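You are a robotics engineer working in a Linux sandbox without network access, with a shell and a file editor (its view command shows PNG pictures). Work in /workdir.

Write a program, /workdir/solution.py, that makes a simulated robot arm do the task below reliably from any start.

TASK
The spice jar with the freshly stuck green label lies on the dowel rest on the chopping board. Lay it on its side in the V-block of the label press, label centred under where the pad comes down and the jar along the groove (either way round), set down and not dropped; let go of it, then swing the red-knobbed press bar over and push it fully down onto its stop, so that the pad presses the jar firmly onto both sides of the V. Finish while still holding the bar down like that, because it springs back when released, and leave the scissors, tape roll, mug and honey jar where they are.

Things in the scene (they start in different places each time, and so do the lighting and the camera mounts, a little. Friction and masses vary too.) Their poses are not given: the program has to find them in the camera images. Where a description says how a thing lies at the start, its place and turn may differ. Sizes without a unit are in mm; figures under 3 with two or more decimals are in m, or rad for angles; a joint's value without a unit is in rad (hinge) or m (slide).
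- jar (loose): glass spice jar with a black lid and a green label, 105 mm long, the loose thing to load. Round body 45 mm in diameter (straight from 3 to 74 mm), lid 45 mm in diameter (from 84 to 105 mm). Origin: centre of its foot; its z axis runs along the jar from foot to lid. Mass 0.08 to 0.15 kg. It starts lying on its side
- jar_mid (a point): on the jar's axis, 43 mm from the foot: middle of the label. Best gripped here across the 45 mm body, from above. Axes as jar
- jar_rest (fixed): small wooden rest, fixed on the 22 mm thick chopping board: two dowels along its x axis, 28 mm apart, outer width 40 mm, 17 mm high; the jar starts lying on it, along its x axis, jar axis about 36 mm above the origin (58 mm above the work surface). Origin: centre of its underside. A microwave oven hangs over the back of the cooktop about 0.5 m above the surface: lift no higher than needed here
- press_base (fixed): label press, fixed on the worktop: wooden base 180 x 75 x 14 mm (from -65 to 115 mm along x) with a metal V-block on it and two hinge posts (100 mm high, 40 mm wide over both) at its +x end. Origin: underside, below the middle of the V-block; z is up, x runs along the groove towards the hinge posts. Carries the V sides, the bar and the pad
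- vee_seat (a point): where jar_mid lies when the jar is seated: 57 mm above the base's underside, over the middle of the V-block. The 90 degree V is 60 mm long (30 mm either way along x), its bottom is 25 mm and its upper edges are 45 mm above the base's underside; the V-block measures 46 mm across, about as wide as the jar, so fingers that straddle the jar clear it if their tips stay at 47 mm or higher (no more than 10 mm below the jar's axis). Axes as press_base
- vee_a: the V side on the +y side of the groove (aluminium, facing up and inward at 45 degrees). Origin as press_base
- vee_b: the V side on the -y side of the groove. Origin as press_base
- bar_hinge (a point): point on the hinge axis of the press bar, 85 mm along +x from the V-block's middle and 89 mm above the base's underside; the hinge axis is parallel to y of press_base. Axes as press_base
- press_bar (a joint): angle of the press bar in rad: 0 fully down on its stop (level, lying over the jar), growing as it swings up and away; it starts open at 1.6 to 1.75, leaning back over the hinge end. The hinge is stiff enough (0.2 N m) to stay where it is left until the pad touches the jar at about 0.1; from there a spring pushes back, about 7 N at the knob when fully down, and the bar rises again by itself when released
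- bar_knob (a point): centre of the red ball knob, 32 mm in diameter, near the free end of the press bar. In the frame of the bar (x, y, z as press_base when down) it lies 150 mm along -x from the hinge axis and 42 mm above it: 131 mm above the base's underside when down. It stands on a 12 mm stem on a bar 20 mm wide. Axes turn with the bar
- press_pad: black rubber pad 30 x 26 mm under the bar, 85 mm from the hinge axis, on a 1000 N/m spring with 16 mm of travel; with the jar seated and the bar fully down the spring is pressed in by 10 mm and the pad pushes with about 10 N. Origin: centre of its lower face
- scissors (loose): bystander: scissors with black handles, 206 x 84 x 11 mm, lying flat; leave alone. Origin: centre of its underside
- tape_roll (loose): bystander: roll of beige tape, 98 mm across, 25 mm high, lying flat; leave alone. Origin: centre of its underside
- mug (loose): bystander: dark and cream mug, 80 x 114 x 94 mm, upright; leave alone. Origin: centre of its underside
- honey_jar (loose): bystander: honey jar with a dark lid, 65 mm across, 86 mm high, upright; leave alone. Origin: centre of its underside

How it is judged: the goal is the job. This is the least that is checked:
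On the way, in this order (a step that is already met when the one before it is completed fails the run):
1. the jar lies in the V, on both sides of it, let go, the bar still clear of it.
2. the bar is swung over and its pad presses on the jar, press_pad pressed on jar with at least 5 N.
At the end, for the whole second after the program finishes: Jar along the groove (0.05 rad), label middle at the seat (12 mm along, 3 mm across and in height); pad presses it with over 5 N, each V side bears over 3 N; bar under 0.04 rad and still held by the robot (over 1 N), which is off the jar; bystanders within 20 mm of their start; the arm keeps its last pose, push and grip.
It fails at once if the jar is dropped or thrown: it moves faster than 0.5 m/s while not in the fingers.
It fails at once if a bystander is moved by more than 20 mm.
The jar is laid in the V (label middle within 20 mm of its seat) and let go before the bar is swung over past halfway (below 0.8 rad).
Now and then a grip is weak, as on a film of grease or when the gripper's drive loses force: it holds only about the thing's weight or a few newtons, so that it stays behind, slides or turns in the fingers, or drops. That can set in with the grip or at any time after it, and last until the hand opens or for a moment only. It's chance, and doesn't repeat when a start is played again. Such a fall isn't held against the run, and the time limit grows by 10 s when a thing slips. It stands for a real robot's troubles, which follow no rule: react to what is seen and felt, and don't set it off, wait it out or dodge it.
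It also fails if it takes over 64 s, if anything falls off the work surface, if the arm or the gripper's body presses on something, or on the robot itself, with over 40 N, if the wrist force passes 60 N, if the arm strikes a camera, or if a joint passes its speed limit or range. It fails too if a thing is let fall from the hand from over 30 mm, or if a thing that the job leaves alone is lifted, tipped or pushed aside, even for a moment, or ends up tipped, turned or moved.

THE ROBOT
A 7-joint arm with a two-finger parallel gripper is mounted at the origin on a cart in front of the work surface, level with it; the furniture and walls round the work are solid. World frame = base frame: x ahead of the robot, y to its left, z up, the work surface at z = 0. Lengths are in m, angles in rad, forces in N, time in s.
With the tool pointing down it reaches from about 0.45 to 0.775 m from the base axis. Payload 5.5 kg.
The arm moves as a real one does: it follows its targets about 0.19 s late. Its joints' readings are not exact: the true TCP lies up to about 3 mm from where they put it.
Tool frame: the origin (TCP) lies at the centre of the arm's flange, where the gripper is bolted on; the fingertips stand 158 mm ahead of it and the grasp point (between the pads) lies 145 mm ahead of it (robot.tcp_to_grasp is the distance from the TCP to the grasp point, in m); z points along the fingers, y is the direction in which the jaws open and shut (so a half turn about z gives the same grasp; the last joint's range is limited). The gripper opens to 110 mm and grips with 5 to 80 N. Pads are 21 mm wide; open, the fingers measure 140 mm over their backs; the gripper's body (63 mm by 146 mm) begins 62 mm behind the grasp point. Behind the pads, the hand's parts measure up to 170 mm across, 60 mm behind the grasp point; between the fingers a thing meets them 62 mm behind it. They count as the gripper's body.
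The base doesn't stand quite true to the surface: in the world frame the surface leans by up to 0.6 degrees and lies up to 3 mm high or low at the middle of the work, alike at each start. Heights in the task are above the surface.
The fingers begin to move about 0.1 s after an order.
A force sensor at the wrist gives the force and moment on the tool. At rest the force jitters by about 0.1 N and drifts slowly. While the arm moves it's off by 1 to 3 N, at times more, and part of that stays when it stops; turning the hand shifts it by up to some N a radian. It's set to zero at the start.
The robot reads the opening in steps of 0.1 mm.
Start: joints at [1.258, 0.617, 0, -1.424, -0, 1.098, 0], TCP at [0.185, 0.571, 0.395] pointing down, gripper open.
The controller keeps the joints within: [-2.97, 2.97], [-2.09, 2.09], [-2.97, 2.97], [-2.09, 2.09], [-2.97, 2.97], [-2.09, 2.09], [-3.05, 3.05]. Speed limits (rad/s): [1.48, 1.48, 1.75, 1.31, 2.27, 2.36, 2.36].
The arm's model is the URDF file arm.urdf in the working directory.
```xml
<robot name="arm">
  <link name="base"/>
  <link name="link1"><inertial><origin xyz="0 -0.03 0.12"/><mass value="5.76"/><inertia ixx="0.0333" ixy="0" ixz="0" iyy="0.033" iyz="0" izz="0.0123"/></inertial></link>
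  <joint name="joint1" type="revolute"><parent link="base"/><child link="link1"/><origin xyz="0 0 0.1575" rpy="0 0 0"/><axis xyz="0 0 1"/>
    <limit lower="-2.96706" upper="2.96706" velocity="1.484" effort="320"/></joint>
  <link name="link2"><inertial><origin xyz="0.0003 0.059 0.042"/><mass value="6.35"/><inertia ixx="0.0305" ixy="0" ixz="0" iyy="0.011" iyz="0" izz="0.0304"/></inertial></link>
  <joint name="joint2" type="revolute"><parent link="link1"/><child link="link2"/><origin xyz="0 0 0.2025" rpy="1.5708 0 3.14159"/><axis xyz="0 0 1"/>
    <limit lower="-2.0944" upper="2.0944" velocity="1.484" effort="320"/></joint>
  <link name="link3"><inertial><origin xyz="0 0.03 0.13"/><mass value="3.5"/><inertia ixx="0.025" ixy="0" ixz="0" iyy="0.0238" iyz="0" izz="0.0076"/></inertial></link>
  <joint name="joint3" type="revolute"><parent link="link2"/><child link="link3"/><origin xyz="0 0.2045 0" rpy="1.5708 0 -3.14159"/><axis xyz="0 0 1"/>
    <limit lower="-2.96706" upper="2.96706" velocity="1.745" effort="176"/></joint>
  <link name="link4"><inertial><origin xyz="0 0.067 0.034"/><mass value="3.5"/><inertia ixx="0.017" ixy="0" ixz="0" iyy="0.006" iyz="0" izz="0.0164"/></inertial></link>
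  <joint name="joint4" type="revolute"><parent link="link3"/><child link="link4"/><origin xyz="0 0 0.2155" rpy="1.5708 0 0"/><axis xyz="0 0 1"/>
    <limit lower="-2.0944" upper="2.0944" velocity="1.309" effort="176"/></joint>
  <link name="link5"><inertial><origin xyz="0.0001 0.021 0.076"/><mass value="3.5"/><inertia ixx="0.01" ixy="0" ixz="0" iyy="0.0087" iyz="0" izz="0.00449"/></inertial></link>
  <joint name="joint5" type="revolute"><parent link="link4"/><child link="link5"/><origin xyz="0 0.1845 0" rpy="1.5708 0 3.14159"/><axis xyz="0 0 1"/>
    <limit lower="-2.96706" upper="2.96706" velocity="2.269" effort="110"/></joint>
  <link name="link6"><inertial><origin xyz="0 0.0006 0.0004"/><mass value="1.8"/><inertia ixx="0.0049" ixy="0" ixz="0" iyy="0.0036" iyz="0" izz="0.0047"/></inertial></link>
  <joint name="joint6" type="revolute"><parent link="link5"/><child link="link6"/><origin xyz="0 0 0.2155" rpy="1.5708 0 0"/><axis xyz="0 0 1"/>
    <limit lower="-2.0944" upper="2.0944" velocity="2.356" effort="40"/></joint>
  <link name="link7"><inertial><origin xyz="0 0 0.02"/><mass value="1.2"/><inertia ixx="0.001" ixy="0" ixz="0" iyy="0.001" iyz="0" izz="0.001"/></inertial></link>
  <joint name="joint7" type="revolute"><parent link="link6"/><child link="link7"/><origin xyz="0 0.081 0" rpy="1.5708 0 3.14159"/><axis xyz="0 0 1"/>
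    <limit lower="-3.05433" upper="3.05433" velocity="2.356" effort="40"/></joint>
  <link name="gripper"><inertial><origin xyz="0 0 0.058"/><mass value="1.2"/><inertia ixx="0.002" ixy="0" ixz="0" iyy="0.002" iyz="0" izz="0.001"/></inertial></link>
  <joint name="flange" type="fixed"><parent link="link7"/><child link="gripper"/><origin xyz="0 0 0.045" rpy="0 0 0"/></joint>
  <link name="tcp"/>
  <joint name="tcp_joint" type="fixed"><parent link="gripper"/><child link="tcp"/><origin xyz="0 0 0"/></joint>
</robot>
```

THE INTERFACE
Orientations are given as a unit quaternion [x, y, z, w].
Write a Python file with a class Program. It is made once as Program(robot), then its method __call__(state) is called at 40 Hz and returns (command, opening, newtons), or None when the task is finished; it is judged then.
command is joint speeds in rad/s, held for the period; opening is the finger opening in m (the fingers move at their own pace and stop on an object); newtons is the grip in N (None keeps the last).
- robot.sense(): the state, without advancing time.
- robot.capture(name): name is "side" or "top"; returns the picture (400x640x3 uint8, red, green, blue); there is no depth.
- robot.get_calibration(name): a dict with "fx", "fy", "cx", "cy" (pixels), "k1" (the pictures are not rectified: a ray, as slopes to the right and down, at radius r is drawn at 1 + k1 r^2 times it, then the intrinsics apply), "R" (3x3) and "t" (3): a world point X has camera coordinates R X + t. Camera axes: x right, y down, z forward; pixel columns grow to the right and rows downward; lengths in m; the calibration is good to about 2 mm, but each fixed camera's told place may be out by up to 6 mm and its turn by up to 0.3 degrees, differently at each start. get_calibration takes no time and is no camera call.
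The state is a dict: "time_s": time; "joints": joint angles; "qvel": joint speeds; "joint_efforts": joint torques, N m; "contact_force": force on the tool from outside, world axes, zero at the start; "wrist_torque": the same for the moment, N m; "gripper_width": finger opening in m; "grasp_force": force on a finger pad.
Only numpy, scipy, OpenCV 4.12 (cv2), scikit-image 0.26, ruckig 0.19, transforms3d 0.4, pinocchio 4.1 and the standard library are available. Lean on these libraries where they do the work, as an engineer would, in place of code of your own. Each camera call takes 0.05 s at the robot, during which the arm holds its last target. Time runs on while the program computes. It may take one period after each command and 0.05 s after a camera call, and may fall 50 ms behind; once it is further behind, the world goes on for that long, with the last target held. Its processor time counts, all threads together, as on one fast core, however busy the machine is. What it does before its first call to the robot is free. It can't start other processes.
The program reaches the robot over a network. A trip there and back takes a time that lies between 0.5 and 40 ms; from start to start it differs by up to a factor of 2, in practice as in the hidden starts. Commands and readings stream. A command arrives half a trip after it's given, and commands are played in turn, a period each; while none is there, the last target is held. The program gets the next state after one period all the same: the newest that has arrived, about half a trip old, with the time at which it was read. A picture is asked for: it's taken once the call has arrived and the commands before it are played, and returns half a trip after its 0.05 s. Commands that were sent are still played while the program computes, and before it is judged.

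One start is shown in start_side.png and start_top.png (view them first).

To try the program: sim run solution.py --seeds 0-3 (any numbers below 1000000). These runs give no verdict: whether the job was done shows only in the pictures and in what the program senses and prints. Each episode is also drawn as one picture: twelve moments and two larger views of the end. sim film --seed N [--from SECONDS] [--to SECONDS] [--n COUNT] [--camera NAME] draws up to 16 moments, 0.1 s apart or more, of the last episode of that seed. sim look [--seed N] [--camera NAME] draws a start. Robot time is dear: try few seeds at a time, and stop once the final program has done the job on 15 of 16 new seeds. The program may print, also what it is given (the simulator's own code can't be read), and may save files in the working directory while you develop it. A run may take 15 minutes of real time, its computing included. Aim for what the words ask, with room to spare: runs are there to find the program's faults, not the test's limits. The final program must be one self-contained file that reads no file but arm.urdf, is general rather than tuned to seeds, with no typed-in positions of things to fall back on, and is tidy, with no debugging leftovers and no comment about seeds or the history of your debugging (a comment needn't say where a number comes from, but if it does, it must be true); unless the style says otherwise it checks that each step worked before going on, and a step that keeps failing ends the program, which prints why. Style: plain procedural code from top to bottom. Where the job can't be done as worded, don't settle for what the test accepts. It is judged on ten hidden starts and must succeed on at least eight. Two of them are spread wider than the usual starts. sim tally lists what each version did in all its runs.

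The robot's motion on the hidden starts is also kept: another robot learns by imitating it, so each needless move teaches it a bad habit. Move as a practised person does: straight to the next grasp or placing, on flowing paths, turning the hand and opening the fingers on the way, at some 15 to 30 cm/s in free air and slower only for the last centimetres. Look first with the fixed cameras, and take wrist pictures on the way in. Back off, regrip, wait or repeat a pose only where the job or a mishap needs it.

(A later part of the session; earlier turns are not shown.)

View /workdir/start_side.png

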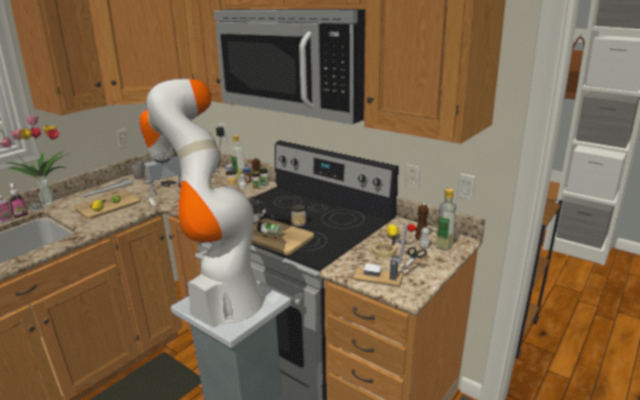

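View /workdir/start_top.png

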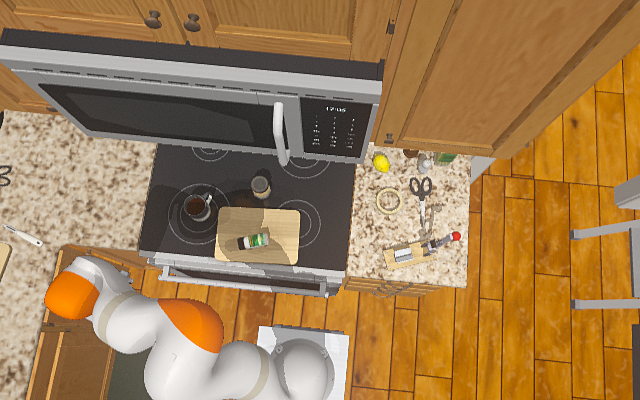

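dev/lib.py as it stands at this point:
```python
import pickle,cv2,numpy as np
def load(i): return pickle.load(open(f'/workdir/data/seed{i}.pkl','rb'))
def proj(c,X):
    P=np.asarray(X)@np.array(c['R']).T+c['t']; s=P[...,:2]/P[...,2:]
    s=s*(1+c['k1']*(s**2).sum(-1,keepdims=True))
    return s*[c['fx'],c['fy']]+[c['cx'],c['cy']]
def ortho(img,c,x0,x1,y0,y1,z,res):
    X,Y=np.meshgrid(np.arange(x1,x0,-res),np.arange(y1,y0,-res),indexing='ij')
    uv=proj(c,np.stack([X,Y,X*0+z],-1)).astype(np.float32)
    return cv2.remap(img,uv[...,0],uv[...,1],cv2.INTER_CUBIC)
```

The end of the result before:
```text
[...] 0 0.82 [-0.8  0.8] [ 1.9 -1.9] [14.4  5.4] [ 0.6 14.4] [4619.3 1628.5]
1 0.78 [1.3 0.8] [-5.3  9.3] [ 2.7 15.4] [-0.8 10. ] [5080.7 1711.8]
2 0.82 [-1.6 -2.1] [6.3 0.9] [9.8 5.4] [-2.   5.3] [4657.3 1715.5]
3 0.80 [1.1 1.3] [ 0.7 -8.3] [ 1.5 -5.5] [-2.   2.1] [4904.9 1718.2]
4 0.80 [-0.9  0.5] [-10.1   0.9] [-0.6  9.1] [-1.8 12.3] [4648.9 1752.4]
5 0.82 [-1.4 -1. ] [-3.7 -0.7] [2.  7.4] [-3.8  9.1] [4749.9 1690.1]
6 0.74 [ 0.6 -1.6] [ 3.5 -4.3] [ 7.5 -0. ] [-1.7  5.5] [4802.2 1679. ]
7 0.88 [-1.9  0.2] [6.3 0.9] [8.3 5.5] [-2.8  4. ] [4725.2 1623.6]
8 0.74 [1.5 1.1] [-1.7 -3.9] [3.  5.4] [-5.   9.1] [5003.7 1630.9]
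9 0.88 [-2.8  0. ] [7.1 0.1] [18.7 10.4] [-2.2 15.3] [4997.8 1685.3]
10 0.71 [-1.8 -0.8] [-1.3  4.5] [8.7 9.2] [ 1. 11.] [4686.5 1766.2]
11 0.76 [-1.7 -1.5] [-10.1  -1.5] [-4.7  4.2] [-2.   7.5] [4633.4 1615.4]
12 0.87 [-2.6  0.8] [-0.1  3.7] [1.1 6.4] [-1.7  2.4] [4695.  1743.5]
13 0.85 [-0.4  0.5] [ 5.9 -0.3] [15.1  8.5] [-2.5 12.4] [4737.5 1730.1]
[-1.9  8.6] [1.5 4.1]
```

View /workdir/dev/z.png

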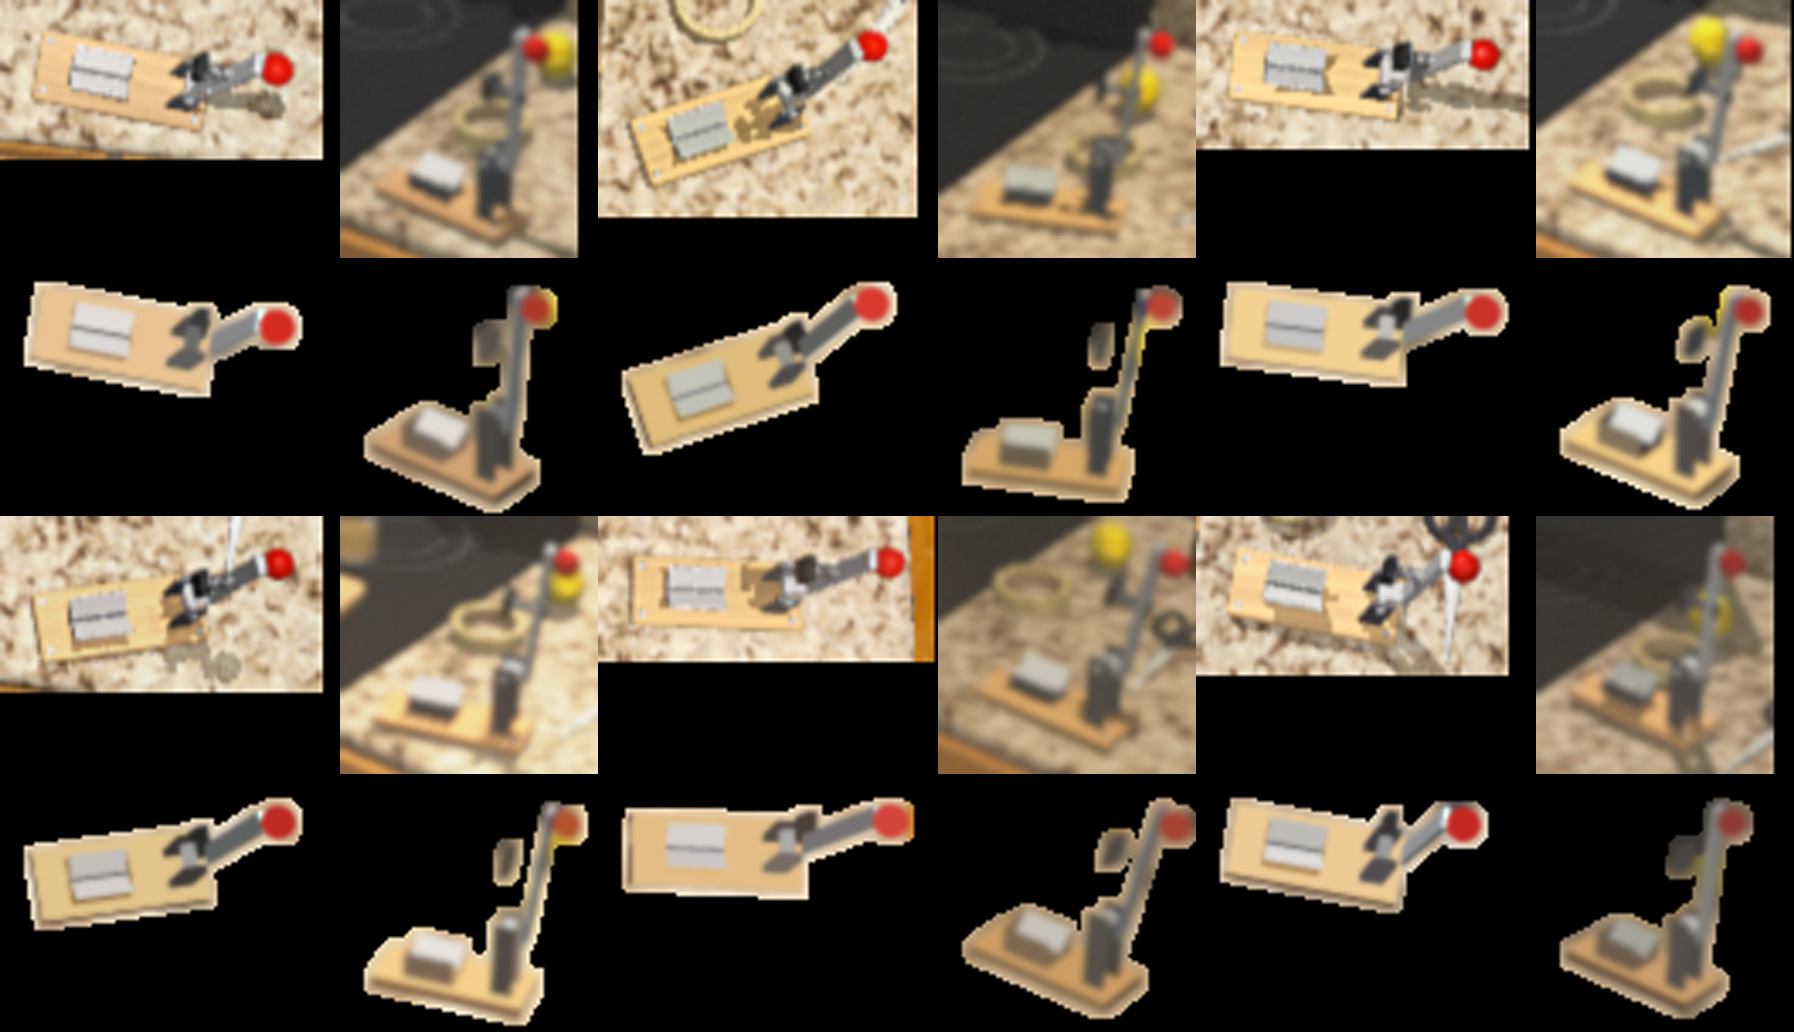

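```bash
cd /workdir/dev; python3 - <<'E'
import pickle,numpy as np
from scipy.optimize import least_squares
from scipy.signal import lfilter
d=pickle.load(open('../data/pass.pkl','rb'))
t=np.array([s['time_s'] for s,q in d['log']]);Q=np.array([s['joints'] for s,q in d['log']]);C=np.array([q for s,q in d['log']])
print(np.diff(t)[:10], np.abs(np.diff(t)-.025).max())
k=np.where(np.diff(t)>.05)[0];print(k)
a,b=k[2]+3,k[3] ; a,b=(k[1]+3,k[2]) if k[2]-k[1]>b-a else (a,b)
tt=np.arange(t[a],t[b],.001)
for j in (0,1,3,5,6):
    def f(p):
        u=np.interp(tt-p[0],t[a:b]+.025,C[a:b,j]-C[a,j])
        for T in p[1:]: al=np.exp(-.001/T);u=lfilter([1-al],[1,-al],u)
        return np.interp(t[a:b],tt,u)+C[a,j]-Q[a:b,j]
    r=least_squares(f,[.05,.1,.03],bounds=(1e-4,1));print(j,r.x,np.abs(r.fun).max())
print(C[-1]-Q[-1])
E
```

```text
[0.2583 0.025  0.025  0.025  0.025  0.025  0.025  0.025  0.025  0.025 ] 0.23329999999999998
[  0 105 143 339 385]
0 [0.05727244 0.09250492 0.06210861] 8.014107912324153e-05
1 [0.10299946 0.11027169 0.00015352] 0.005537236520825939
3 [0.06087676 0.1017158  0.04939773] 0.0005310887120664187
5 [0.09914819 0.11433526 0.0001445 ] 0.005062697509265579
6 [0.05730047 0.10059927 0.05408195] 5.1975651477853546e-05
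[-1.23013191e-03  1.44523280e-03  5.03137325e-05  2.56750890e-03
  1.56392950e-05  1.11414872e-03 -1.37257333e-03]
```

```bash
cd /workdir; cat > solution.py <<'E'
"""Lay the spice jar in the V-block of the label press and hold the press bar down on it.

The top camera finds the jar and the press. The side camera sees both the press and the hand,
which ties the pictures to the arm. The last millimetres are found by touch.
Lengths are in m, except in the shape models, which are in mm.
"""
from types import SimpleNamespace

import cv2
import numpy as np
import pinocchio as pin
from scipy.ndimage import gaussian_filter1d
from scipy.spatial.transform import Rotation

cv2.setNumThreads(1)

UP = np.array([0.0, 0.0, 1.0])
DT = 0.025
ATTEMPTS = 4

# Robot
MODEL = pin.buildModelFromUrdf("arm.urdf")
DATA = MODEL.createData()
TCP = MODEL.getFrameId("tcp")
MOVING = [0, 1, 3, 4, 5, 6]     # joint 3 stays put, which keeps the elbow up
TCP_TO_GRASP = 0.145
WRIST_TO_GRASP = 0.271
WRIST_MIN_RADIUS = 0.43         # any nearer and the elbow meets its limit
WRIST_MAX_X = 0.555             # keeps a raised wrist in front of the wall cabinets

# Things
JAR_WIDTH = 0.045
KNOB_WIDTH = 0.032
REST_HEIGHT = 0.058
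BOARD_HEIGHT = 0.022
SEAT = np.array([0.0, 0.0, 0.057])
HINGE = np.array([0.085, 0.0, 0.089])
KNOB = np.array([-0.150, 0.0, 0.042])
PAD_TOUCHES = 0.1               # bar angle at which the pad meets the jar
SURFACE_Z = 0.0

# Motion
SPEED = 0.28
ACCELERATION = 0.7
TURN_RATE = 1.5
CREEP = 0.018
CARRY_HEIGHT = 0.125            # the jar's underside clears the tallest bystander
HOVER_HEIGHT = 0.15
ABOVE_AXIS = 0.005              # grasp point above the jar's axis, so the tips clear the V-block
JAR_OPENING = 0.078
KNOB_OPENING = 0.066
JAR_GRIP = 30.0
KNOB_GRIP = 15.0
PRESS_GRIP = 40.0
BUMP_FORCE = 20.0


class GiveUp(Exception):
    """A step has failed for good."""


# ---------------------------------------------------------------- geometry

def rot(axis, angle):
    return Rotation.from_euler(axis, angle).as_matrix()


def wrap(angle):
    return (angle + np.pi) % (2 * np.pi) - np.pi


def unit(vector):
    return vector / np.linalg.norm(vector)


def ease(u):
    u = np.clip(u, 0, 1)
    return u * u * (3 - 2 * u)


def at_height(point, z):
    return np.array([point[0], point[1], z])


def in_world(pose, point):
    """A pose is (x, y, z, yaw, angle): the bar's angle for the press, the pitch for the jar."""
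    return pose[:3] + point @ rot("z", pose[3]).T


def knob_at(angle):
    """Centre of the knob in the frame of the press."""
    return HINGE + rot("y", angle) @ KNOB


def hand_pose(joints):
    """Grasp point and tool axes."""
    pin.framesForwardKinematics(MODEL, DATA, joints)
    tcp = DATA.oMf[TCP]
    return tcp.translation + TCP_TO_GRASP * tcp.rotation[:, 2], tcp.rotation.copy()


def hand_axes(point, yaw):
    """Fingers down, leaning only as far as the wrist needs for its reach and headroom."""
    wrist = point + WRIST_TO_GRASP * UP
    outward = at_height(point, 0)
    wrist += unit(outward) * max(WRIST_MIN_RADIUS - np.linalg.norm(outward), 0)
    wrist[0] -= max(wrist[0] - WRIST_MAX_X, 0) * ease((wrist[2] - 0.40) / 0.09)
    lean = pin.exp3(np.cross(UP, unit(wrist - point)))
    return lean @ rot("z", yaw) @ np.diag([1.0, -1.0, -1.0])


def solve_joints(joints, point, yaw):
    """Inverse kinematics from nearby joint angles."""
    joints, axes = joints.copy(), hand_axes(point, yaw)
    for _ in range(3):
        now, now_axes = hand_pose(joints)
        shift = point - now - TCP_TO_GRASP * (axes[:, 2] - now_axes[:, 2])
        error = np.r_[shift, pin.log3(axes @ now_axes.T)]
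        jac = pin.computeFrameJacobian(MODEL, DATA, joints, TCP, pin.LOCAL_WORLD_ALIGNED)[:, MOVING]
        joints[MOVING] += np.linalg.solve(jac.T @ jac + 1e-5 * np.eye(6), jac.T @ error)
    return np.clip(joints, MODEL.lowerPositionLimit + 0.02, MODEL.upperPositionLimit - 0.02)


# ---------------------------------------------------------------- cameras

def get_camera(robot, name, blur, gamma):
    """The calibration, and how blurred the pictures are (pixels, in light of that gamma)."""
    c = robot.get_calibration(name)
    turn, shift = np.array(c["R"]), np.array(c["t"])
    return SimpleNamespace(R=turn, t=shift, eye=-turn.T @ shift, k1=c["k1"], blur=blur, gamma=gamma,
                           focal=np.array([c["fx"], c["fy"]]), centre=np.array([c["cx"], c["cy"]]))


def project(cam, points):
    p = points @ cam.R.T + cam.t
    slope = p[..., :2] / p[..., 2:]
    return slope * (1 + cam.k1 * (slope ** 2).sum(-1, keepdims=True)) * cam.focal + cam.centre


def back_project(cam, pixel, z):
    """The point at height z that is drawn at the pixel."""
    slope = drawn = (pixel - cam.centre) / cam.focal
    for _ in range(6):
        slope = drawn / (1 + cam.k1 * slope @ slope)
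    ray = cam.R.T @ np.append(slope, 1)
    return cam.eye + ray * (z - cam.eye[2]) / ray[2]


def across_view(cam, point):
    """Directions to the right and up, square to the line of sight."""
    sight = unit(point - cam.eye)
    right = unit(np.cross(sight, UP))
    return np.array([right, np.cross(right, sight)])


def sample(cam, channel, points):
    pixels = project(cam, points).astype(np.float32)
    return cv2.remap(channel, pixels[..., 0], pixels[..., 1], cv2.INTER_LINEAR)


def blob_centres(mask, least, most):
    _, _, stats, centres = cv2.connectedComponentsWithStats(mask.astype(np.uint8))
    return [c for c, area in zip(centres[1:], stats[1:, cv2.CC_STAT_AREA]) if least <= area <= most]


def redness(image):
    r, g, b = cv2.split(image.astype(np.float32))
    return ((r > 2.2 * np.maximum(g, b)) & (r > 60) & (g - b < 0.15 * r)).astype(np.float32)


def greenness(image):
    r, g, b = cv2.split(image.astype(np.float32))
    return np.maximum(g - np.maximum(r, b), 0) / (g + 30)


def brightness(image):
    return cv2.cvtColor(image, cv2.COLOR_RGB2GRAY).astype(np.float32) / 255


def on_worktop(point):
    return point[0] > 0.25 and 0.33 < np.hypot(*point[:2]) < 0.85


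# ---------------------------------------------------------------- shape models
# A model maps a pose to a list of convex, evenly coloured parts, the farthest first.

RING = [(np.cos(a), np.sin(a)) for a in np.linspace(0, 2 * np.pi, 20, endpoint=False)]
BALL = np.array([(c * np.cos(b), s * np.cos(b), np.sin(b)) for c, s in RING for b in np.linspace(-1.4, 1.4, 9)])
JAR_BANDS = [0, 17, 26, 37, 56, 68, 85, 105]    # glass, four stripes of the label, neck, lid


def mm(points):
    return np.array(points) * 1e-3


def box(x0, x1, y0, y1, z0, z1):
    return mm([(x, y, z) for x in (x0, x1) for y in (y0, y1) for z in (z0, z1)])


def faces(corners, view):
    """The x, y and z face of a box that can be seen from the direction of view."""
    outward = corners * np.sign(view)
    return [corners[outward[:, i] == outward[:, i].max()] for i in range(3)]


def jar_model(cam, rough):
    bands = [mm([(x - 43, 22.5 * c, 22.5 * s) for x in ends for c, s in RING])
             for ends in zip(JAR_BANDS, JAR_BANDS[1:])]
    if (cam.eye - rough[:3]) @ rot("z", rough[3])[:, 0] < 0:
        bands.reverse()
    return lambda pose: list(pose[:3] + np.array(bands) @ (rot("z", pose[3]) @ rot("y", pose[4])).T)


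def press_model(cam, rough):
    view = (cam.eye - rough[:3]) @ rot("z", rough[3])
    near = np.sign(view[1])
    sides = (-near, near)
    slopes = [mm([(x, y * s, z) for x in (-30, 30) for y, z in ((0, 25), (20, 45), (23, 45))]) for s in sides]
    posts = [box(74, 97, 13 * s, 20 * s, 14, 100) for s in sides]
    block = box(-30, 30, -23, 23, 14, 45)
    groove_seen = view[2] > abs(view[1])
    vee = slopes + [box(-30, 30, -1, 1, 26, 26)] if groove_seen else [slopes[0], faces(block, view)[1]]
    fixed = faces(box(-65, 115, -37.5, 37.5, 0, 14), view) + [block] + vee + posts[:1]
    bar = [box(-100, -70, -13, 13, -19.5, -10), box(-6, 6, -12, 12, -6, 6)]
    bar += faces(box(-162, 8, -10, 10, 19, 25), view @ rot("y", rough[4]))
    bar += [KNOB + BALL * KNOB_WIDTH / 2]

    def parts(pose):
        turn, swing = rot("z", pose[3]), rot("y", pose[4])
        return [pose[:3] + p @ turn.T for p in fixed + [HINGE + b @ swing.T for b in bar] + posts[1:]]
    return parts


def hand_model(cam, state):
    """The hand where the joints put it; the pose is a shift from there."""
    point, axes = hand_pose(state["joints"])
    view = (cam.eye - point) @ axes
    near, gap = np.sign(view[1]), 500 * state["gripper_width"]
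    shape = []
    for s in (-near, near):
        pad = box(-10.5, 10.5, s * gap, s * (gap + 3), -13, 13)
        finger = box(-9, 9, s * (gap + 3), s * (gap + 15), -62, 13)
        shape += [pad, finger] if s == near else [finger, pad]
        shape += [box(-22, 22, s * gap, s * (gap + 32), -75, -58)]
    shape += faces(box(-23, 23, -72, 72, -133, -63), view)[:2]
    shape += [box(-23, 23, y0, y1, -133, -133) for y0, y1 in ((-72, -29), (-29, 29), (29, 72))]
    for outline in (((33, -133), (33, -146)), ((33, -146), (45, -159), (45, -185))):
        shape += [mm([(r * c, r * s, z) for c, s in RING for r, z in outline])]
    return lambda pose: [point + pose[:3] + p @ axes.T for p in shape]


def arm_hulls(joints):
    """Capsules round the arm's links, which may hide things."""
    pin.forwardKinematics(MODEL, DATA, joints)
    ends = [DATA.oMi[i].translation + 0.085 * BALL for i in (1, 2, 4, 6)]
    return [np.vstack(pair) for pair in zip(ends, ends[1:])]


# ---------------------------------------------------------------- fitting models to pictures

def coverage(cam, parts, corner, size):
    """For each pixel of a window, the shares of the background (first) and of each part."""
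    fine, count, (w, h) = 4, len(parts) + 1, size
    canvas = np.zeros((h * fine, w * fine), np.uint8)
    for label, part in enumerate(parts, 1):
        outline = ((project(cam, part) - corner + 0.5) * fine - 0.5) * 16
        cv2.fillConvexPoly(canvas, cv2.convexHull(outline.round().astype(np.int32)), label, shift=4)
    cell = np.arange(h * fine)[:, None] // fine * w + np.arange(w * fine) // fine
    shares = np.bincount((cell * count + canvas).ravel(), minlength=w * h * count) / fine ** 2
    return cv2.GaussianBlur(shares.reshape(h, w, count).astype(np.float32), (0, 0), cam.blur)


def fit(cam, image, model, pose, steps, hidden=()):
    """Move a model along the rows of steps until its drawing matches the picture.

    The parts' colours are estimated too, and the background is continued from just outside the
    outline. Returns the pose and the share of the picture's variance that the drawing explains.
    """
    pixels = project(cam, np.vstack(model(pose)))
    corner = np.maximum(pixels.min(0).astype(int) - 8, 0)
    end = np.minimum(pixels.max(0).astype(int) + 9, image.shape[1::-1])
    window = image[corner[1]:end[1], corner[0]:end[0]].astype(np.float32)
    seen = cv2.GaussianBlur(255 * (window / 255) ** cam.gamma, (0, 0), 0.6)

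    def draw(parts):
        return coverage(cam, parts, corner, end - corner)

    clear = draw(hidden)[..., 0] > 0.8 if hidden else True
    for _ in range(10):
        shares = draw(model(pose))
        used = (cv2.erode(shares[..., 0], np.ones((5, 5))) < 0.5) & clear
        if used.sum() < 50:
            return pose, 0.0
        outside = ((shares[..., 0] > 0.97) & clear).astype(np.float32)
        ground = cv2.GaussianBlur(seen * outside[..., None], (0, 0), 2.5)[used]
        ground /= cv2.GaussianBlur(outside, (0, 0), 2.5)[used][:, None] + 1e-6
        gain = ((seen[used].mean(1, keepdims=True) + 20) / 80) ** (1 / cam.gamma - 1)
        mix, target = gain * shares[used][:, 1:], gain * (seen[used] - shares[used][:, :1] * ground)
        colours = np.linalg.solve(mix.T @ mix + 0.1 * np.eye(mix.shape[1]),
                                  mix.T @ target + 0.1 * seen[used].mean(0))
        miss = target - mix @ colours
        whiten = np.linalg.cholesky(np.linalg.inv(np.cov(miss.T) + 16 * np.eye(3)))
        weight = 1 / np.sqrt(1 + ((miss @ whiten) ** 2).sum(1, keepdims=True) / 4)
        changes = [(draw(model(pose + s)) - draw(model(pose - s)))[used] / 2 for s in steps]
        jac = np.column_stack([(weight * gain * (c[:, 1:] @ colours + c[:, :1] * ground) @ whiten).ravel()
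                               for c in changes])
        move = np.linalg.solve(jac.T @ jac + 0.5 * np.eye(len(steps)), jac.T @ (weight * miss @ whiten).ravel())
        pose = pose + np.clip(1.5 * move, -3, 3) @ steps
        if abs(move).max() < 0.06:
            break
    return pose, 1 - (miss ** 2).mean() / seen[used].var(0).mean()


def shifts(directions):
    """Fitting steps that move a model without turning it."""
    return np.c_[0.002 * np.array(directions), np.zeros((len(directions), 2))]


# ---------------------------------------------------------------- finding things

def find_press(cam, image):
    """From above: swing the press round each red blob until a grey V lies on a wooden base."""
    r, _, b = cv2.split(image.astype(np.float32))
    warmth, light = (r - b) / (r + b + 20), brightness(image)
    yaws = np.arange(-np.pi, np.pi, 0.02)
    turns = rot("z", yaws[:, None]).transpose(0, 2, 1)
    vee = mm([(x, y, 38) for x in (-22, -8, 8, 22) for y in (-14, 14)])
    wood = mm([(x, y, 14) for x in (-50, -25, 0, 25, 50) for y in (-32, 0, 32) if y or abs(x) > 40])
    best, rough = 0.15, None
    for pixel in blob_centres(redness(image), 25, 200):
        for angle in (1.6, 1.675, 1.75):
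            local = knob_at(angle)
            knob = back_project(cam, pixel, SURFACE_Z + local[2])
            if not on_worktop(knob):
                continue
            on_vee = knob + (vee - local) @ turns
            wooden = sample(cam, warmth, knob + (wood - local) @ turns)
            score = wooden.mean(1) - wooden.std(1)
            score += (0.2 * sample(cam, light, on_vee) - abs(sample(cam, warmth, on_vee))).mean(1)
            i = score.argmax()
            if score[i] > best:
                best, rough = score[i], np.r_[knob - local @ turns[i], yaws[i], angle]
    if rough is None:
        return None
    steps = np.diag([0.0015, 0.0015, 0, 0.015, 0.015])[[0, 1, 3, 4]]
    pose, match = fit(cam, image, press_model(cam, rough), rough, steps)
    return pose if match > 0.35 else None


def find_jar(cam, image, z):
    """From above: the green blob with a pale neck and a dark lid beside it, its axis at height z."""
    green, light = greenness(image), brightness(image)
    yaws = np.arange(-np.pi, np.pi, 0.05)
    turns = rot("z", yaws[:, None]).transpose(0, 2, 1)

    def along(label, channel, places):
        return sample(cam, channel, label + mm([(x, y, 0) for x in places for y in (-10, 0, 10)]) @ turns).mean(1)

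    best, rough = 0.3, None
    for pixel in blob_centres(cv2.GaussianBlur(green, (0, 0), 3) > 0.05, 15, 600):
        label = back_project(cam, pixel, z + 0.02)
        if not on_worktop(label):
            continue
        score = along(label, light, (30, 36)) - along(label, light, (50, 57))
        score += along(label, green, (-20, 0, 8)) - 2 * along(label, green, (-35, 32, 37))
        i = score.argmax()
        if score[i] > best:
            best, rough = score[i], np.r_[label[:2], z, yaws[i], 0]
    if rough is None:
        return None
    steps = np.diag([0.0015, 0.0015, 0, 0.04, 0])[[0, 1, 3]]
    pose, match = fit(cam, image, jar_model(cam, rough), rough, steps)
    return pose if match > 0.5 else None


def survey(arm):
    """Find the jar and the press, and how far each camera's view is shifted from the arm's frame."""
    top, side = get_camera(arm.robot, "top", 0.65, 1.3), get_camera(arm.robot, "side", 1.0, 2.2)
    for _ in range(ATTEMPTS):
        above, beside = arm.robot.capture("top"), arm.robot.capture("side")
        press, jar = find_press(top, above), find_jar(top, above, SURFACE_Z + REST_HEIGHT)
        if press is not None and jar is not None:
            break
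    else:
        raise GiveUp("the top camera doesn't show the " + ("press" if press is None else "jar"))

    hand, middle = hand_pose(arm.state["joints"])[0], in_world(press, SEAT)
    hand_shift, hand_match = fit(side, beside, hand_model(side, arm.state), np.zeros(5),
                                 shifts(across_view(side, hand)), arm_hulls(arm.state["joints"]))
    side_press, press_match = fit(side, beside, press_model(side, press), press, shifts(across_view(side, middle)))
    if min(hand_match, press_match) < 0.35:
        raise GiveUp("the side camera doesn't show both the hand and the press")

    # The side view is sharp across its line of sight, but only about as good as the top view along it.
    pixel_shift = project(side, hand + hand_shift[:3]) - project(side, hand)
    error = middle - back_project(side, project(side, in_world(side_press, SEAT)) - pixel_shift, middle[2])
    right = across_view(side, middle)[0]
    sideways = right * (error @ right)
    top_shift = np.r_[0.95 * sideways + 0.45 * (error - sideways), 0, 0]
    press, jar = press - top_shift, jar - top_shift
    scene = SimpleNamespace(top=top, side=side, press=press, top_shift=top_shift, side_shift=side_press - press)
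    return scene, jar


def side_search(scene, image, colour, points):
    """Index of the point at which the side picture has the most of a colour, and how much it has."""
    channel = cv2.GaussianBlur(colour(image), (0, 0), 2.5)
    amounts = sample(scene.side, channel, points[None] + scene.side_shift[:3])[0]
    return amounts.argmax(), amounts.max()


def jar_is_seated(arm, scene, lid_yaw):
    """From the side: does the jar lie level in the V, with its label in the middle?"""
    image = arm.robot.capture("side")
    seat, groove = in_world(scene.press, SEAT), rot("z", scene.press[3])[:, 0]
    places = seat + np.outer(np.linspace(-0.04, 0.04, 41), groove)
    i, green = side_search(scene, image, greenness, places + 0.01 * UP)
    if green < 0.03:
        return False
    rough = np.r_[places[i], lid_yaw, 0] + scene.side_shift
    steps = np.vstack([shifts([groove, UP]), [0, 0, 0, 0, 0.04]])
    pose, match = fit(scene.side, image, jar_model(scene.side, rough), rough, steps)
    off = (pose - scene.side_shift)[:3] - seat
    print(f"jar in the V: {1e3 * off @ groove:+.1f} mm along, {1e3 * off[2]:+.1f} mm up, pitch {pose[4]:+.2f}")
    return match > 0.4 and abs(off @ groove) < 0.008 and abs(off[2]) < 0.007 and abs(pose[4]) < 0.2


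def find_fallen_jar(arm, scene):
    """The jar wherever it lies: its place from above, its height from the side."""
    above, beside = arm.robot.capture("top"), arm.robot.capture("side")
    jar = find_jar(scene.top, above, SURFACE_Z + BOARD_HEIGHT + JAR_WIDTH / 2)
    if jar is None:
        return None
    sight = (scene.top.eye - jar[:3]) / (scene.top.eye[2] - jar[2])
    jar = jar - scene.top_shift
    places = jar[:3] + np.outer(np.linspace(-0.03, 0.03, 31), sight)
    i, green = side_search(scene, beside, greenness, places + 0.01 * UP)
    if green > 0.03:
        rough = np.r_[places[i], jar[3:]] + scene.side_shift
        steps = shifts([sight, across_view(scene.side, jar[:3])[0]])
        pose, match = fit(scene.side, beside, jar_model(scene.side, rough), rough, steps,
                          arm_hulls(arm.state["joints"]))
        if match > 0.4:
            height = max(pose[2] - scene.side_shift[2], SURFACE_Z + JAR_WIDTH / 2)
            jar[:3] += sight * (height - jar[2])
            return jar
    # The arm's shoulder hides it from the side, so it is on the board or the rest: aim between the two.
    jar[:3] += sight * (REST_HEIGHT - BOARD_HEIGHT - JAR_WIDTH / 2) / 2
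    return jar


def find_bar_angle(arm, scene):
    angles = np.arange(0, 1.9, 0.005)
    knobs = in_world(scene.press, np.array([knob_at(a) for a in angles]))
    i, red = side_search(scene, arm.robot.capture("side"), redness, knobs)
    if red < 0.1:
        raise GiveUp("the side camera doesn't show the knob")
    return angles[i]


# ---------------------------------------------------------------- moving
# These are generators: each yield is one control period, after which arm.state is new.

def position(arm):
    return hand_pose(arm.state["joints"])[0]


def force(arm):
    return arm.state["contact_force"] - arm.tare


def holds(arm, width):
    return abs(arm.state["gripper_width"] - width) < 0.006


def step(arm, point, yaw=None):
    """Send the hand's target to a nearby point."""
    arm.point, arm.yaw = point, arm.yaw if yaw is None else yaw
    speeds = (solve_joints(arm.joints, arm.point, arm.yaw) - arm.joints) / DT
    speeds /= max(1, (abs(speeds) / (0.85 * MODEL.velocityLimit)).max())
    arm.joints = arm.joints + speeds * DT
    yield speeds, arm.opening, arm.grip


def wait(arm, seconds, until=lambda: False):
    for _ in range(round(seconds / DT)):
        if until():
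            return True
        yield from step(arm, arm.point)
    return until()


def settle(arm, within):
    yield from wait(arm, 0.8, lambda: np.linalg.norm(position(arm) - arm.point) < within)


def rounded(corners, radius):
    """Closely spaced points along a polyline whose corners are rounded off."""
    points, u = [corners[0]], np.linspace(0, 1, 30)[:, None]
    for before, corner, after in zip(corners, corners[1:], corners[2:]):
        legs = [before - corner, after - corner]
        a, b = [corner + leg * min(0.5, radius / (np.linalg.norm(leg) + 1e-9)) for leg in legs]
        points.extend((1 - u) ** 2 * a + 2 * u * (1 - u) * corner + u ** 2 * b)
    return np.array(points + [corners[-1]])


def timed(points, turn, speed, end_speed):
    """A path's points, one a period, with smooth speed; and the share of the path done at each."""
    lengths = np.r_[0, np.cumsum(np.linalg.norm(np.diff(points, axis=0), axis=1) + 1e-9)]
    s, ds = np.linspace(0, lengths[-1], 200, retstep=True)
    path = np.column_stack([np.interp(s, lengths, axis) for axis in points.T])
    bend = gaussian_filter1d(np.linalg.norm(np.gradient(np.gradient(path, ds, axis=0), ds, axis=0), axis=1), 2)
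    limit = np.minimum(np.sqrt(1.5 * ACCELERATION / (bend + 1e-6)), speed)
    limit = np.minimum(limit, TURN_RATE * lengths[-1] / (1.8 * abs(turn) + 1e-6))
    limit[0], limit[-1] = 0, end_speed
    pace = np.sqrt((limit ** 2 + 2 * ACCELERATION * abs(s[:, None] - s)).min(1))
    times = np.r_[0, np.cumsum(2 * ds / (pace[1:] + pace[:-1]))]
    done = gaussian_filter1d(np.interp(np.arange(-2 * DT, times[-1] + 3 * DT, DT), times, s), 1.0)
    return np.column_stack([np.interp(done, s, axis) for axis in path.T]), done / lengths[-1]


def glide(arm, corners, yaw=None, radius=0.06, end_speed=0.0, stop=lambda: False):
    """Flow past the corners, turning the hand on the way. False if stopped, or if it bumps."""
    first, turn = arm.yaw, 0.0 if yaw is None else yaw - arm.yaw
    for point, done in zip(*timed(rounded([arm.point] + corners, radius), turn, SPEED, end_speed)):
        if np.linalg.norm(force(arm)) > BUMP_FORCE:
            print("the hand bumped into something")
            yield from step(arm, position(arm))
            return False
        if stop():
            return False
        yield from step(arm, point, first + turn * ease((done - 0.05) / 0.83))
    return True


def choose_yaws(arm, jar, press):
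    """Hand yaws at the jar and at the press, and the lid's heading in the press.

    Of the ways round that the last joint allows, take the least turning, and rather with the
    lid away from the hinge posts.
    """
    def reachable(point, yaw):
        return abs(np.arctan2(point[1], point[0]) - yaw + arm.twist) < 2.95

    knobs = [in_world(press, knob_at(angle)) for angle in (0, press[4])]
    options = []
    for pick in jar[3] + np.pi * np.arange(-3, 4):
        for place in press[3] + np.pi * np.arange(-3, 4):
            if reachable(jar, pick) and all(reachable(knob, place) for knob in knobs):
                lid = jar[3] + place - pick
                cost = 0.5 * abs(pick - arm.yaw) + abs(place - pick) + 1.5 * (np.cos(lid - press[3]) > 0)
                options.append((cost, pick, place, lid))
    return min(options)[1:]


# ---------------------------------------------------------------- the steps of the job

def pick_up(arm, jar, yaw):
    """Reach the jar from above and close on it."""
    grasp = jar[:3] + ABOVE_AXIS * UP
    arm.opening, arm.grip = JAR_OPENING, JAR_GRIP
    if not (yield from glide(arm, [at_height(grasp, HOVER_HEIGHT), grasp], yaw, radius=0.05)):
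        return False
    yield from settle(arm, 0.006)
    arm.opening = 0.0
    yield from wait(arm, 1.2, lambda: arm.state["grasp_force"] > 0.7 * JAR_GRIP)
    return holds(arm, JAR_WIDTH)


def carry(arm, scene, yaw):
    """Bring the jar to just above the V, on a curve that stays well over the worktop."""
    goal = in_world(scene.press, SEAT) + (ABOVE_AXIS + 0.012) * UP
    corners = [at_height(arm.point, CARRY_HEIGHT), at_height(goal, CARRY_HEIGHT), goal]
    if np.linalg.norm(corners[1] - corners[0]) > 0.25:
        halfway = (corners[0] + corners[1]) / 2
        halfway[:2] *= max(1, 0.49 / np.hypot(*halfway[:2]))
        corners.insert(1, halfway)
    return (yield from glide(arm, corners, yaw, radius=0.08, end_speed=CREEP,
                             stop=lambda: not holds(arm, JAR_WIDTH)))


def set_down(arm, scene):
    """Lower the jar until the V bears it, giving way sideways so that it slides to the bottom."""
    seat, across = in_world(scene.press, SEAT) + ABOVE_AXIS * UP, rot("z", scene.press[3])[:, 1]
    while force(arm)[2] < 3.5:
        if not holds(arm, JAR_WIDTH) or position(arm)[2] < seat[2] - 0.010:
            return False
        yield from step(arm, arm.point - CREEP * DT * UP)
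    yield from step(arm, at_height(arm.point, position(arm)[2]))
    for _ in range(40):
        f = force(arm)
        yield from step(arm, arm.point + DT * 0.0005 * ((f[2] - 8) * UP + 2 * (f @ across) * across))
    return True


def let_go(arm, opening):
    """Open gently at first, so that the jar settles between the fingers."""
    width = arm.state["gripper_width"]
    for gap in np.linspace(0.001, 0.008, 6):
        arm.opening = width + gap
        yield from step(arm, arm.point)
    arm.opening = opening
    yield from wait(arm, 0.6, lambda: arm.state["gripper_width"] > width + 0.005)


def look_again(arm, scene):
    """Swing the arm out of the cameras' way and find the jar once it lies still."""
    arm.opening = JAR_OPENING
    yield from wait(arm, 0.5, lambda: arm.state["gripper_width"] > JAR_OPENING - 0.01)
    start = arm.point
    bearing = np.arctan2(start[1], start[0])
    corners = [at_height(start, max(start[2], HOVER_HEIGHT))]
    if start[2] > HOVER_HEIGHT + 0.03:
        corners = [at_height(in_world(scene.press, SEAT), start[2])]
    for aside in (max(bearing, -0.3) + 0.75, 1.25):
        lookout = np.array([0.5 * np.cos(aside), 0.5 * np.sin(aside), HOVER_HEIGHT + 0.01])
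        halfway = (corners[0] + lookout) / 2
        halfway[:2] *= 0.51 / np.hypot(*halfway[:2])
        yaw = aside + arm.twist - np.clip(arm.joints[6], -2.5, 2.5)
        if not (yield from glide(arm, corners + [halfway, lookout], yaw)):
            raise GiveUp("the arm's way is blocked")
        yield from settle(arm, 0.02)
        jar = find_fallen_jar(arm, scene)
        for _ in range(12 if jar is not None else 0):
            yield from wait(arm, 0.2)
            before, jar = jar, find_fallen_jar(arm, scene)
            if jar is None:
                break
            if np.linalg.norm(jar[:2] - before[:2]) < 0.002:
                return jar
        corners = [lookout + 0.001 * UP]
    raise GiveUp("the jar isn't to be seen lying still within reach")


def reach_knob(arm, scene):
    """Rise from the V and slide the open fingers along the upright bar to its knob."""
    knob = knob_at(scene.press[4])
    corners = in_world(scene.press, np.array([[0, 0, 0.13], [0.04, 0, knob[2]], knob]))
    if not (yield from glide(arm, list(corners))):
        raise GiveUp("the way to the knob is blocked")
    yield from settle(arm, 0.008)


def load_jar(arm, scene, jar):
    """Get the jar into the V; ends with the fingers closing on the knob."""
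    for attempt in range(ATTEMPTS):
        if attempt:
            jar = yield from look_again(arm, scene)
        pick_yaw, place_yaw, lid_yaw = choose_yaws(arm, jar, scene.press)
        if not (yield from pick_up(arm, jar, pick_yaw)):
            print("the fingers missed the jar")
            continue
        if not (yield from carry(arm, scene, place_yaw)) or not (yield from set_down(arm, scene)):
            print("the jar didn't reach the V")
            continue
        yield from let_go(arm, KNOB_OPENING)
        yield from reach_knob(arm, scene)
        if jar_is_seated(arm, scene, lid_yaw):
            return
        print("the jar isn't seated")
    raise GiveUp("the jar could not be laid in the V")


def grip_knob(arm, scene):
    """Close on the knob, moving the hand sideways to where the knob is."""
    across = rot("z", scene.press[3])[:, 1]
    arm.opening, arm.grip = 0.0, 6.0
    for _ in range(80):
        yield from step(arm, arm.point + DT * 0.0008 * np.clip(force(arm) @ across, -10, 10) * across)
    arm.grip = KNOB_GRIP
    return holds(arm, KNOB_WIDTH)


def swing_and_press(arm, scene, angle):
    """Lead the knob round its hinge and push it down until the stop is felt."""
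    axes = rot("z", scene.press[3])
    offset = arm.point - in_world(scene.press, knob_at(angle))
    arc = np.array([knob_at(a) for a in np.linspace(angle, min(angle, 0.06) - 0.005, 100)])
    for local in timed(arc, 0, 0.2, CREEP)[0]:
        if not holds(arm, KNOB_WIDTH) or np.linalg.norm(force(arm)) > 2 * BUMP_FORCE:
            return False
        radial = axes @ unit(local - HINGE)
        f = force(arm)
        offset += DT * 0.0005 * ((f @ radial) * radial + (f @ axes[:, 1]) * axes[:, 1])
        if local[2] < knob_at(0.3)[2] and local[0] < 0:
            arm.grip = PRESS_GRIP
        yield from step(arm, in_world(scene.press, local) + offset)
    lowest = (in_world(scene.press, knob_at(0)) + offset)[2] - 0.010
    down = -axes @ unit(knob_at(0.05) - knob_at(0))
    while force(arm)[2] < 11:
        if not holds(arm, KNOB_WIDTH) or position(arm)[2] < lowest:
            return False
        yield from step(arm, arm.point + CREEP * DT * down)
    yield from step(arm, position(arm))
    for _ in range(40):
        yield from step(arm, arm.point + DT * 0.0005 * (14 - force(arm)[2]) * down)
    return True


def work_press(arm, scene):
    """Bring the bar down, taking the knob afresh if it slips from the fingers."""
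    angle = scene.press[4]
    for attempt in range(ATTEMPTS):
        if (yield from grip_knob(arm, scene)) and (yield from swing_and_press(arm, scene, angle)):
            return
        break
    raise GiveUp("the bar could not be pressed down")


def do_job(arm):
    arm.joints = np.array(arm.state["joints"])
    arm.point, axes = hand_pose(arm.joints)
    arm.yaw = np.arctan2(axes[1, 0], axes[0, 0])
    arm.twist = arm.joints[6] - arm.joints[0] + arm.yaw     # last joint = bearing - yaw + twist
    try:
        scene, jar = survey(arm)
        yield from load_jar(arm, scene, jar)
        yield from work_press(arm, scene)
        print(f"done: holding the bar on its stop with {force(arm)[2]:.0f} N")
    except GiveUp as reason:
        print("giving up:", reason)


class Program:
    def __init__(self, robot):
        self.arm = SimpleNamespace(robot=robot, state=None, tare=np.zeros(3), opening=JAR_OPENING, grip=JAR_GRIP)
        self.job = do_job(self.arm)

    def __call__(self, state):
        self.arm.state = state
        return next(self.job, None)
E
cat > dev/hook.py <<'E'

import pickle as _pk
_P=Program
class _R:
    def __init__(s,r,rec): s.r=r;s.rec=rec
    def get_calibration(s,n): return s.r.get_calibration(n)
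    def capture(s,n):
        im=s.r.capture(n);s.rec['pics'].append((n,s.rec['log'][-1]['time_s'] if s.rec['log'] else 0,im));return im
_survey=survey
def survey(arm):
    r=_survey(arm);_REC['scene']=r[0];_REC['jar']=r[1];_REC['state']=arm.state
    print('press',r[0].press.round(4),'jar',r[1].round(4),'shift',r[0].top_shift[:2].round(4));return r
_REC=dict(pics=[],log=[])
class Program(_P):
    def __init__(s,r): super().__init__(_R(r,_REC))
    def __call__(s,st):
        o=super().__call__(st);a=s.arm
        g=s.job;names=[]
        while g is not None and hasattr(g,'gi_code'): names.append(g.gi_code.co_name);g=g.gi_yieldfrom
        _REC['log'].append(dict(st,point=a.point,pos=position(a),opening=a.opening,grip=a.grip,ph='/'.join(names[2:-1]),cmd=None if o is None else o[0]))
        if o is None:
            a.robot.capture('side');k='%06d'%(abs(a.robot.get_calibration('top')['t'][0])*1e6)
            _pk.dump(_REC,open('data/r%s.pkl'%k,'wb'));print('key',k)
        return o
E
cat > dev/go.sh <<'E'
cd /workdir; cat solution.py dev/hook.py $2 > dev/run.py; sim run dev/run.py --seeds $1 | tee dev/o.txt | grep -v "drawn\|key "
python3 - <<'P'
import re,os
for b in re.split(r'\n(?=seed \d+:)','\n'+open('dev/o.txt').read())[1:]:
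    k=re.search(r'key (\d+)',b)
    if k: os.rename(f'data/r{k[1]}.pkl','data/run%s.pkl'%re.match(r'seed (\d+)',b)[1])
P
E
cat > dev/show.py <<'E'
import pickle,sys,numpy as np,os
os.chdir('/workdir');sys.path.insert(0,'.');import solution as S
np.set_printoptions(suppress=True,precision=1,linewidth=170,formatter={'float':'{:6.1f}'.format})
d=pickle.load(open(f'data/run{sys.argv[1]}.pkl','rb'));p=d['scene'].press;R=S.rot('z',p[3])
a,b,n=map(float,sys.argv[2:5])
for l in [l for l in d['log'] if a<=l['time_s']<=b][::int(n)]:
    print('%.2f %-22s'%(l['time_s'],l['ph'][:22]),(l['point']-p[:3])@R*1e3,(l['pos']-p[:3])@R*1e3,'F',l['contact_force']@R,'w %.1f g %.1f'%(l['gripper_width']*1e3,l['grasp_force']))
E
cat > dev/off.py <<'E'
import sys,os,time;os.chdir('/workdir');sys.path[:0]=['.','dev'];from lib import load;import solution as S,numpy as np
from types import SimpleNamespace as N
for i in range(14):
    d=load(i);r=N(capture=lambda n:d[n][0],get_calibration=lambda n:d[n+'_cal']);t=time.process_time()
    sc,j=S.survey(N(robot=r,state=d['state']));print(i,sc.press.round(3),j.round(3),sc.top_shift.round(4)[:2],round(time.process_time()-t,2))
E
OMP_NUM_THREADS=1 python3 dev/off.py && bash dev/go.sh 2 && python3 dev/show.py 2 2.5 20 3
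```

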